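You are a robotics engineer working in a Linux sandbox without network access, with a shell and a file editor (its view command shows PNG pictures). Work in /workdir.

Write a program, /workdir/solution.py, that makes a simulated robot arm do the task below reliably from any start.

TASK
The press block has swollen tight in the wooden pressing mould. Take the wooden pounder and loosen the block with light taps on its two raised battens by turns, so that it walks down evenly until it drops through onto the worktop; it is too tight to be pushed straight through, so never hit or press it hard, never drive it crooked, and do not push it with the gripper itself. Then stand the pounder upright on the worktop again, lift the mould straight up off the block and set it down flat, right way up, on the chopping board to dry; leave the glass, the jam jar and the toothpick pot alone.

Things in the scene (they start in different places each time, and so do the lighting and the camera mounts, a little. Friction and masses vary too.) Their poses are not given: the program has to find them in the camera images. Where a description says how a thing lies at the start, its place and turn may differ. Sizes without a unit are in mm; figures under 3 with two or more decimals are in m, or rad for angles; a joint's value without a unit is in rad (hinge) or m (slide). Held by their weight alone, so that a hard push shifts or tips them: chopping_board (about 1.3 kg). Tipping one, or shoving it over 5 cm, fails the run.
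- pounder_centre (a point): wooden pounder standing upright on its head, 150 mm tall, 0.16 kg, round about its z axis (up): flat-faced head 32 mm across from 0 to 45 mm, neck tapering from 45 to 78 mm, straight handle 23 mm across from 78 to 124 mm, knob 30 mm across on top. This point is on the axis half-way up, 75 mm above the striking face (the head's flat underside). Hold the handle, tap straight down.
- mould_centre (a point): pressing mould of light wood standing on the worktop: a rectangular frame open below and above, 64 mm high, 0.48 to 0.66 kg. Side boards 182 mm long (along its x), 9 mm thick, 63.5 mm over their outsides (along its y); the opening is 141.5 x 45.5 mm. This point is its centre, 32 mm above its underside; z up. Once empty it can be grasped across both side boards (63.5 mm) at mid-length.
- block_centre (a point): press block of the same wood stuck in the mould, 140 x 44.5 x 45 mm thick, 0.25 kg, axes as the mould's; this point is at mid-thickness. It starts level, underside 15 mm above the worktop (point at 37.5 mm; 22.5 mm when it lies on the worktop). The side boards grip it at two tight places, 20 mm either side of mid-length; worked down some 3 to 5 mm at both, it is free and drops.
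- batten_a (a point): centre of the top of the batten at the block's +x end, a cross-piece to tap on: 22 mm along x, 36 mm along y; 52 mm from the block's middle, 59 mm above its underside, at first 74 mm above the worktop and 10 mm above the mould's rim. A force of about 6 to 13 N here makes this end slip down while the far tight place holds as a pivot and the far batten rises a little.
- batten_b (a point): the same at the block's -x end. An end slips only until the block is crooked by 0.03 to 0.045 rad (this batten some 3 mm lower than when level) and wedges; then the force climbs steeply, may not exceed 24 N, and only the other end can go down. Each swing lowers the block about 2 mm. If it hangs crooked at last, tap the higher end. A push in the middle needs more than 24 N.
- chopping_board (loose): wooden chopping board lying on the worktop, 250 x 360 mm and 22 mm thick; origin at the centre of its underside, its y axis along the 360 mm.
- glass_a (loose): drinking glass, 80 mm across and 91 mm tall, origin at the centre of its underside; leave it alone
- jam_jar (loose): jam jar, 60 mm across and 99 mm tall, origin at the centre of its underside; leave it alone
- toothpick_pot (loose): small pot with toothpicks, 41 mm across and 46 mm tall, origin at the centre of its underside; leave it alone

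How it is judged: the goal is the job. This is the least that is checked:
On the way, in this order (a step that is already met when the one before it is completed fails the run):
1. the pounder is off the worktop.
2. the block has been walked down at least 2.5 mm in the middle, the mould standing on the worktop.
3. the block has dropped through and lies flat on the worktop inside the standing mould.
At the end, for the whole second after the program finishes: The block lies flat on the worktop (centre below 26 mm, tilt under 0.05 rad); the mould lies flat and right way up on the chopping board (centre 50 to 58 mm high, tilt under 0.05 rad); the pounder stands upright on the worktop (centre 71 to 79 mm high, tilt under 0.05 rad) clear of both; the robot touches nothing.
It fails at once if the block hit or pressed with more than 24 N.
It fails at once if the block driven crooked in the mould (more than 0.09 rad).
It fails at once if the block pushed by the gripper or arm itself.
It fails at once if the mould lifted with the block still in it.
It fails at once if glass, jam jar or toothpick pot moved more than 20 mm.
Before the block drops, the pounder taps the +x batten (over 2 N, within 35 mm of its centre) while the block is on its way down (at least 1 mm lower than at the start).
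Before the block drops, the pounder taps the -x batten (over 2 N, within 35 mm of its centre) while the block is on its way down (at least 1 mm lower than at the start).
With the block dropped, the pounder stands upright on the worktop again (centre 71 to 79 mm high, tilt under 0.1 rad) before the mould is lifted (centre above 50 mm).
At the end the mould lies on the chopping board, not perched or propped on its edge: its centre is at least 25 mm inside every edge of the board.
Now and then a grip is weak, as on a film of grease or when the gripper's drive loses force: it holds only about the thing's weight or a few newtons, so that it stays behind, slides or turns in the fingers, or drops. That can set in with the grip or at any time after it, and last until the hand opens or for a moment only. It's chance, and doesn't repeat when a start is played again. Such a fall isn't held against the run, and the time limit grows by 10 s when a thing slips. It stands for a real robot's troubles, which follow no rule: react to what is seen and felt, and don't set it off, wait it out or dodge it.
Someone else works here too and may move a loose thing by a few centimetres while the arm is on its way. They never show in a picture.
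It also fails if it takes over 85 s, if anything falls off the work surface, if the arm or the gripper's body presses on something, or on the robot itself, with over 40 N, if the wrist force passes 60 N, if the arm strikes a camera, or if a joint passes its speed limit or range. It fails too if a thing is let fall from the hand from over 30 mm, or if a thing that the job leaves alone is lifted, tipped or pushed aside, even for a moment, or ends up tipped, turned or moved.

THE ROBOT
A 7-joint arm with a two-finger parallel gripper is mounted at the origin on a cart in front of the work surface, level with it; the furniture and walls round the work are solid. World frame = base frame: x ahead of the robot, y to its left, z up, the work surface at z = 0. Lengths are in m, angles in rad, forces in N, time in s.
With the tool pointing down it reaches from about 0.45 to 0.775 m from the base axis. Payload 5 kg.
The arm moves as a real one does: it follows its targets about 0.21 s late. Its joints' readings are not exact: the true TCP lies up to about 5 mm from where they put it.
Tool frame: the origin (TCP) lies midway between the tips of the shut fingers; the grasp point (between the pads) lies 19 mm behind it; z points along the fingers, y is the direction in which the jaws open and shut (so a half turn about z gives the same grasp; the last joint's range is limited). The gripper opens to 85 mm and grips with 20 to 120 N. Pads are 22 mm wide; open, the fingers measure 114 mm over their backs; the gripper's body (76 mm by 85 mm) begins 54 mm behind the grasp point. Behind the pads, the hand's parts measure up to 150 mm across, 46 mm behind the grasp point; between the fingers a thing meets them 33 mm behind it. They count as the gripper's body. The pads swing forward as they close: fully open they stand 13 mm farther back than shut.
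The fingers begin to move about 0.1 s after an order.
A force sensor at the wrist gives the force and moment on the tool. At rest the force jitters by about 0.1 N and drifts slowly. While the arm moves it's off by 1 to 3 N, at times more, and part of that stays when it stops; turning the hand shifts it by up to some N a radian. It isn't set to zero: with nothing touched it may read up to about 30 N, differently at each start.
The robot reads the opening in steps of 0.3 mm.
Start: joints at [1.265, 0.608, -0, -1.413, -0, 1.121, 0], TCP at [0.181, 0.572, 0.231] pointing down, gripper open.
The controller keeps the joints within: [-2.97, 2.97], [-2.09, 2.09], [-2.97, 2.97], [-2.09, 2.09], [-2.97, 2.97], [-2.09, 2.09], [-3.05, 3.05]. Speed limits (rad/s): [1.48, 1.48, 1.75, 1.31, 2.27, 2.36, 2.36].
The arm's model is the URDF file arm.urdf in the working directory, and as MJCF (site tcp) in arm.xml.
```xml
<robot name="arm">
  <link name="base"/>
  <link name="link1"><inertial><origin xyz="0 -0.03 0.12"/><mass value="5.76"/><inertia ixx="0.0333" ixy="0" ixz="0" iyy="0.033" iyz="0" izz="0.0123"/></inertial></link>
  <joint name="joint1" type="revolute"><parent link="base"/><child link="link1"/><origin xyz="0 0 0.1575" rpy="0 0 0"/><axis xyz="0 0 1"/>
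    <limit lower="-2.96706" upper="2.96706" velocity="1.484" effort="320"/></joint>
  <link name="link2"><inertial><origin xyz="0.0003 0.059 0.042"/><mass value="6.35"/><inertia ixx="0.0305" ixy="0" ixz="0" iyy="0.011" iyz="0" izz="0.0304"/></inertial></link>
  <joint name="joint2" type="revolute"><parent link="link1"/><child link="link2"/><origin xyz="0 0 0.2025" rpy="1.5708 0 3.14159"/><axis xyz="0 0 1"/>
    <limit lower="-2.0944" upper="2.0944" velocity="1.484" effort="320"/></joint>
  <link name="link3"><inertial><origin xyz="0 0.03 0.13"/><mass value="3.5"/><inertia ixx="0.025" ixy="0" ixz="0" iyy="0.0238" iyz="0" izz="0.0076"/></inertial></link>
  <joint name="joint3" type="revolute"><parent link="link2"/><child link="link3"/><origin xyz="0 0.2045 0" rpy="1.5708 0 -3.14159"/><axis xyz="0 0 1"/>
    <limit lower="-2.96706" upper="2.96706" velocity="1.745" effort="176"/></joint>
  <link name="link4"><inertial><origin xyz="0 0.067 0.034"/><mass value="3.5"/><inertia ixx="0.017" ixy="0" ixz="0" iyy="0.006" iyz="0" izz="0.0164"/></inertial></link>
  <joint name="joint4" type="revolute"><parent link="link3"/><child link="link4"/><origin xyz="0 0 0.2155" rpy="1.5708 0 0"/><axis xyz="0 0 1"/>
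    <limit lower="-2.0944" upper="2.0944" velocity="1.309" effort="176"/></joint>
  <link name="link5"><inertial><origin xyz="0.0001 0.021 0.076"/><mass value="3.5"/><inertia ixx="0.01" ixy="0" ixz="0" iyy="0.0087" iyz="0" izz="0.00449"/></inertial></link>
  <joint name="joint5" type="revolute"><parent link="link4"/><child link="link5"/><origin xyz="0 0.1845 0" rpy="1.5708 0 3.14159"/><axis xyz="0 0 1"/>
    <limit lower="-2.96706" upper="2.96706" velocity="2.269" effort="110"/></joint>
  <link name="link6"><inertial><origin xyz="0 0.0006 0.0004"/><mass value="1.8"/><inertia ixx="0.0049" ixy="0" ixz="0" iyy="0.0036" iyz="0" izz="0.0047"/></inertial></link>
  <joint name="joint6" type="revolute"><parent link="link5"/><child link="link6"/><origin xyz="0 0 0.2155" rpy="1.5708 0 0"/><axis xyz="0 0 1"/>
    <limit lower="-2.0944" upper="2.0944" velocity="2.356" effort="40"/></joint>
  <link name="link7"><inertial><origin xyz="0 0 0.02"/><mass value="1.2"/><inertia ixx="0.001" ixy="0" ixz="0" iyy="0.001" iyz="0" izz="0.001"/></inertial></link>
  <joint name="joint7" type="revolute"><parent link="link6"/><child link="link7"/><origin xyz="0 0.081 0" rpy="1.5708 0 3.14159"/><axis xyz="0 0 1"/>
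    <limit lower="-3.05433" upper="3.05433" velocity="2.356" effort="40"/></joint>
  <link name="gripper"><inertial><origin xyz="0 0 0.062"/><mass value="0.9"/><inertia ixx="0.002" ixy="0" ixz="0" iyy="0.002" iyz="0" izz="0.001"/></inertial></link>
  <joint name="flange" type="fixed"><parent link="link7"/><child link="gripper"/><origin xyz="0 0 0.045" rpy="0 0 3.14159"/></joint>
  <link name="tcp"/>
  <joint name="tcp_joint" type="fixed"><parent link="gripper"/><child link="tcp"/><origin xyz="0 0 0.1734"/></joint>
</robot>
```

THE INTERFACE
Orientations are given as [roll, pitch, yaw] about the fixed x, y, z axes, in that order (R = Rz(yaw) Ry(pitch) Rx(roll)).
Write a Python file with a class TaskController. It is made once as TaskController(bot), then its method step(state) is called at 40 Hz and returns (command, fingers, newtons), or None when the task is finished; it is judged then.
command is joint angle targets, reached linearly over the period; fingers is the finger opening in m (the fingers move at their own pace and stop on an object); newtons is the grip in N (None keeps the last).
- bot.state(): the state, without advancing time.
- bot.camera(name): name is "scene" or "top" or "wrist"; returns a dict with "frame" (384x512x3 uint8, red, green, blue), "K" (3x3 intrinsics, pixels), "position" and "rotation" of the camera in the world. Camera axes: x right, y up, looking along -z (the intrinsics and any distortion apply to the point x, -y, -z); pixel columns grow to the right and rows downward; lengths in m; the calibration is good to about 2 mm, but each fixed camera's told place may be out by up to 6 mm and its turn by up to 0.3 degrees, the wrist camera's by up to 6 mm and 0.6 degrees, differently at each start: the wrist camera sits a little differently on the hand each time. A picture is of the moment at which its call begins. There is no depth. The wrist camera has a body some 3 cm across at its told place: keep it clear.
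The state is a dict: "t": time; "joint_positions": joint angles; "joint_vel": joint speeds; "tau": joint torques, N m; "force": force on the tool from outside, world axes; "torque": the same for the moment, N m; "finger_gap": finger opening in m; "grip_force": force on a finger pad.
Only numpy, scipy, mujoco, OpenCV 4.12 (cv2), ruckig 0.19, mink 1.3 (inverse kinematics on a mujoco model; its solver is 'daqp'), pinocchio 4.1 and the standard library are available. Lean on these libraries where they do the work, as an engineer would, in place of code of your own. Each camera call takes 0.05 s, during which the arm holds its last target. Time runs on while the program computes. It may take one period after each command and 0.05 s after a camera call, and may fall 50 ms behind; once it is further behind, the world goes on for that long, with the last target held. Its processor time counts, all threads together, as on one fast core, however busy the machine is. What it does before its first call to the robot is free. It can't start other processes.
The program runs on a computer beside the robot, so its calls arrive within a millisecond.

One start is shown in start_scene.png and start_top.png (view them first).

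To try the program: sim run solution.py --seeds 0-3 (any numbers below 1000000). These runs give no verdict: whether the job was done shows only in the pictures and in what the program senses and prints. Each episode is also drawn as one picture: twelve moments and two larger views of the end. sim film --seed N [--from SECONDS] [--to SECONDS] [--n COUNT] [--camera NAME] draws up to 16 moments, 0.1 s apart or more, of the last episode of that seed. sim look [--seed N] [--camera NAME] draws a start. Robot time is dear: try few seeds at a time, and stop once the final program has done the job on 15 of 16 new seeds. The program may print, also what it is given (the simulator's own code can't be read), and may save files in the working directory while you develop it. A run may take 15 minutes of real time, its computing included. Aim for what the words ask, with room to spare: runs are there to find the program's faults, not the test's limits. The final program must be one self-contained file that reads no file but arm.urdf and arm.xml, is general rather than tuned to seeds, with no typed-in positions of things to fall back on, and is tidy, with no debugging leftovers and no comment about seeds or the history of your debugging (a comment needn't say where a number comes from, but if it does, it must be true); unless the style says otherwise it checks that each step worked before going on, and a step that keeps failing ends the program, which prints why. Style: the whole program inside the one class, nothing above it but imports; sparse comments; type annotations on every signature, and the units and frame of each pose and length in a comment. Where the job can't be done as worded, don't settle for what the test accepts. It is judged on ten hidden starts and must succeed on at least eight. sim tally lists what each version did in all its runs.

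View /workdir/start_scene.png

View /workdir/start_top.png

```bash
cd /workdir; ls -la; cat arm.xml; sim --help; nproc
```

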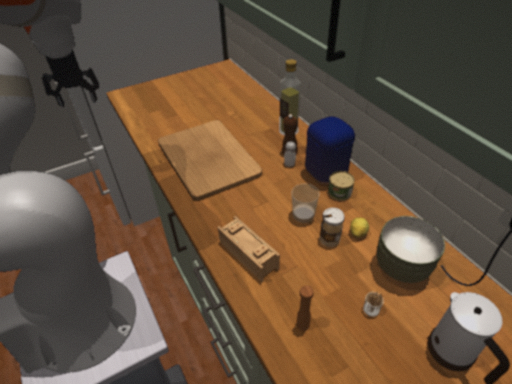

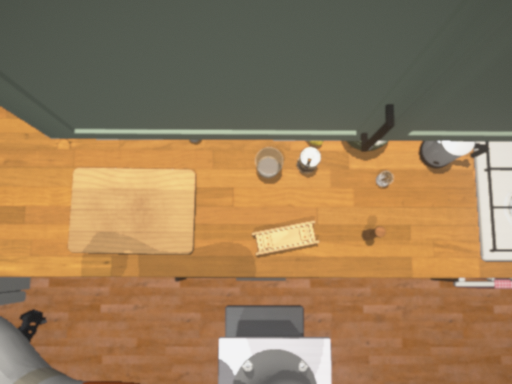

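```text
total 524
drwxr-xr-x  3 agent agent   4096 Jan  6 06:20 .
drwxr-xr-x 23 root  root    4096 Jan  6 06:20 ..
-rw-r--r--  1 agent agent   3293 Jan  1  1970 arm.urdf
-rw-r--r--  1 agent agent   2247 Jan  1  1970 arm.xml
drwxr-xr-x  2 agent agent   4096 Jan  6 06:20 pics
-rw-r--r--  1 agent agent 303495 Jan  1  1970 start_scene.png
-rw-r--r--  1 agent agent 205140 Jan  1  1970 start_top.png
<mujoco model="arm">
  <compiler angle="radian" eulerseq="XYZ"/>
  <worldbody>
    <body name="link1" pos="0 0 0.1575" euler="0 0 0">
      <joint name="joint1" axis="0 0 1" range="-2.96706 2.96706" armature="6.59"/>
      <inertial pos="0 -0.03 0.12" mass="5.76" fullinertia="0.0333 0.033 0.0123 0 0 0"/>
      <body name="link2" pos="0 0 0.2025" euler="1.5708 0 3.14159">
        <joint name="joint2" axis="0 0 1" range="-2.0944 2.0944" armature="6.58"/>
        <inertial pos="0.0003 0.059 0.042" mass="6.35" fullinertia="0.0305 0.011 0.0304 0 0 0"/>
        <body name="link3" pos="0 0.2045 0" euler="1.5708 0 -3.14159">
          <joint name="joint3" axis="0 0 1" range="-2.96706 2.96706" armature="3.12"/>
          <inertial pos="0 0.03 0.13" mass="3.5" fullinertia="0.025 0.0238 0.0076 0 0 0"/>
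          <body name="link4" pos="0 0 0.2155" euler="1.5708 0 0">
            <joint name="joint4" axis="0 0 1" range="-2.0944 2.0944" armature="3.12"/>
            <inertial pos="0 0.067 0.034" mass="3.5" fullinertia="0.017 0.006 0.0164 0 0 0"/>
            <body name="link5" pos="0 0.1845 0" euler="1.5708 0 3.14159">
              <joint name="joint5" axis="0 0 1" range="-2.96706 2.96706" armature="1.76"/>
              <inertial pos="0.0001 0.021 0.076" mass="3.5" fullinertia="0.01 0.0087 0.00449 0 0 0"/>
              <body name="link6" pos="0 0 0.2155" euler="1.5708 0 0">
                <joint name="joint6" axis="0 0 1" range="-2.0944 2.0944" armature="0.512"/>
                <inertial pos="0 0.0006 0.0004" mass="1.8" fullinertia="0.0049 0.0036 0.0047 0 0 0"/>
                <body name="link7" pos="0 0.081 0" euler="1.5708 0 3.14159">
                  <joint name="joint7" axis="0 0 1" range="-3.05433 3.05433" armature="0.504"/>
                  <inertial pos="0 0 0.02" mass="1.2" fullinertia="0.001 0.001 0.001 0 0 0"/>
                  <body name="gripper" pos="0 0 0.045" euler="0 0 3.14159">
                    <inertial pos="0 0 0.062" mass="0.9" diaginertia="0.002 0.002 0.001"/>
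                    <site name="tcp" pos="0 0 0.1734"/>
                  </body>
                </body>
              </body>
            </body>
          </body>
        </body>
      </body>
    </body>
  </worldbody>
</mujoco>usage: sim [-h] {run,look,film,tally} ...

positional arguments:
  {run,look,film,tally}

options:
  -h, --help            show this help message and exit
4
```

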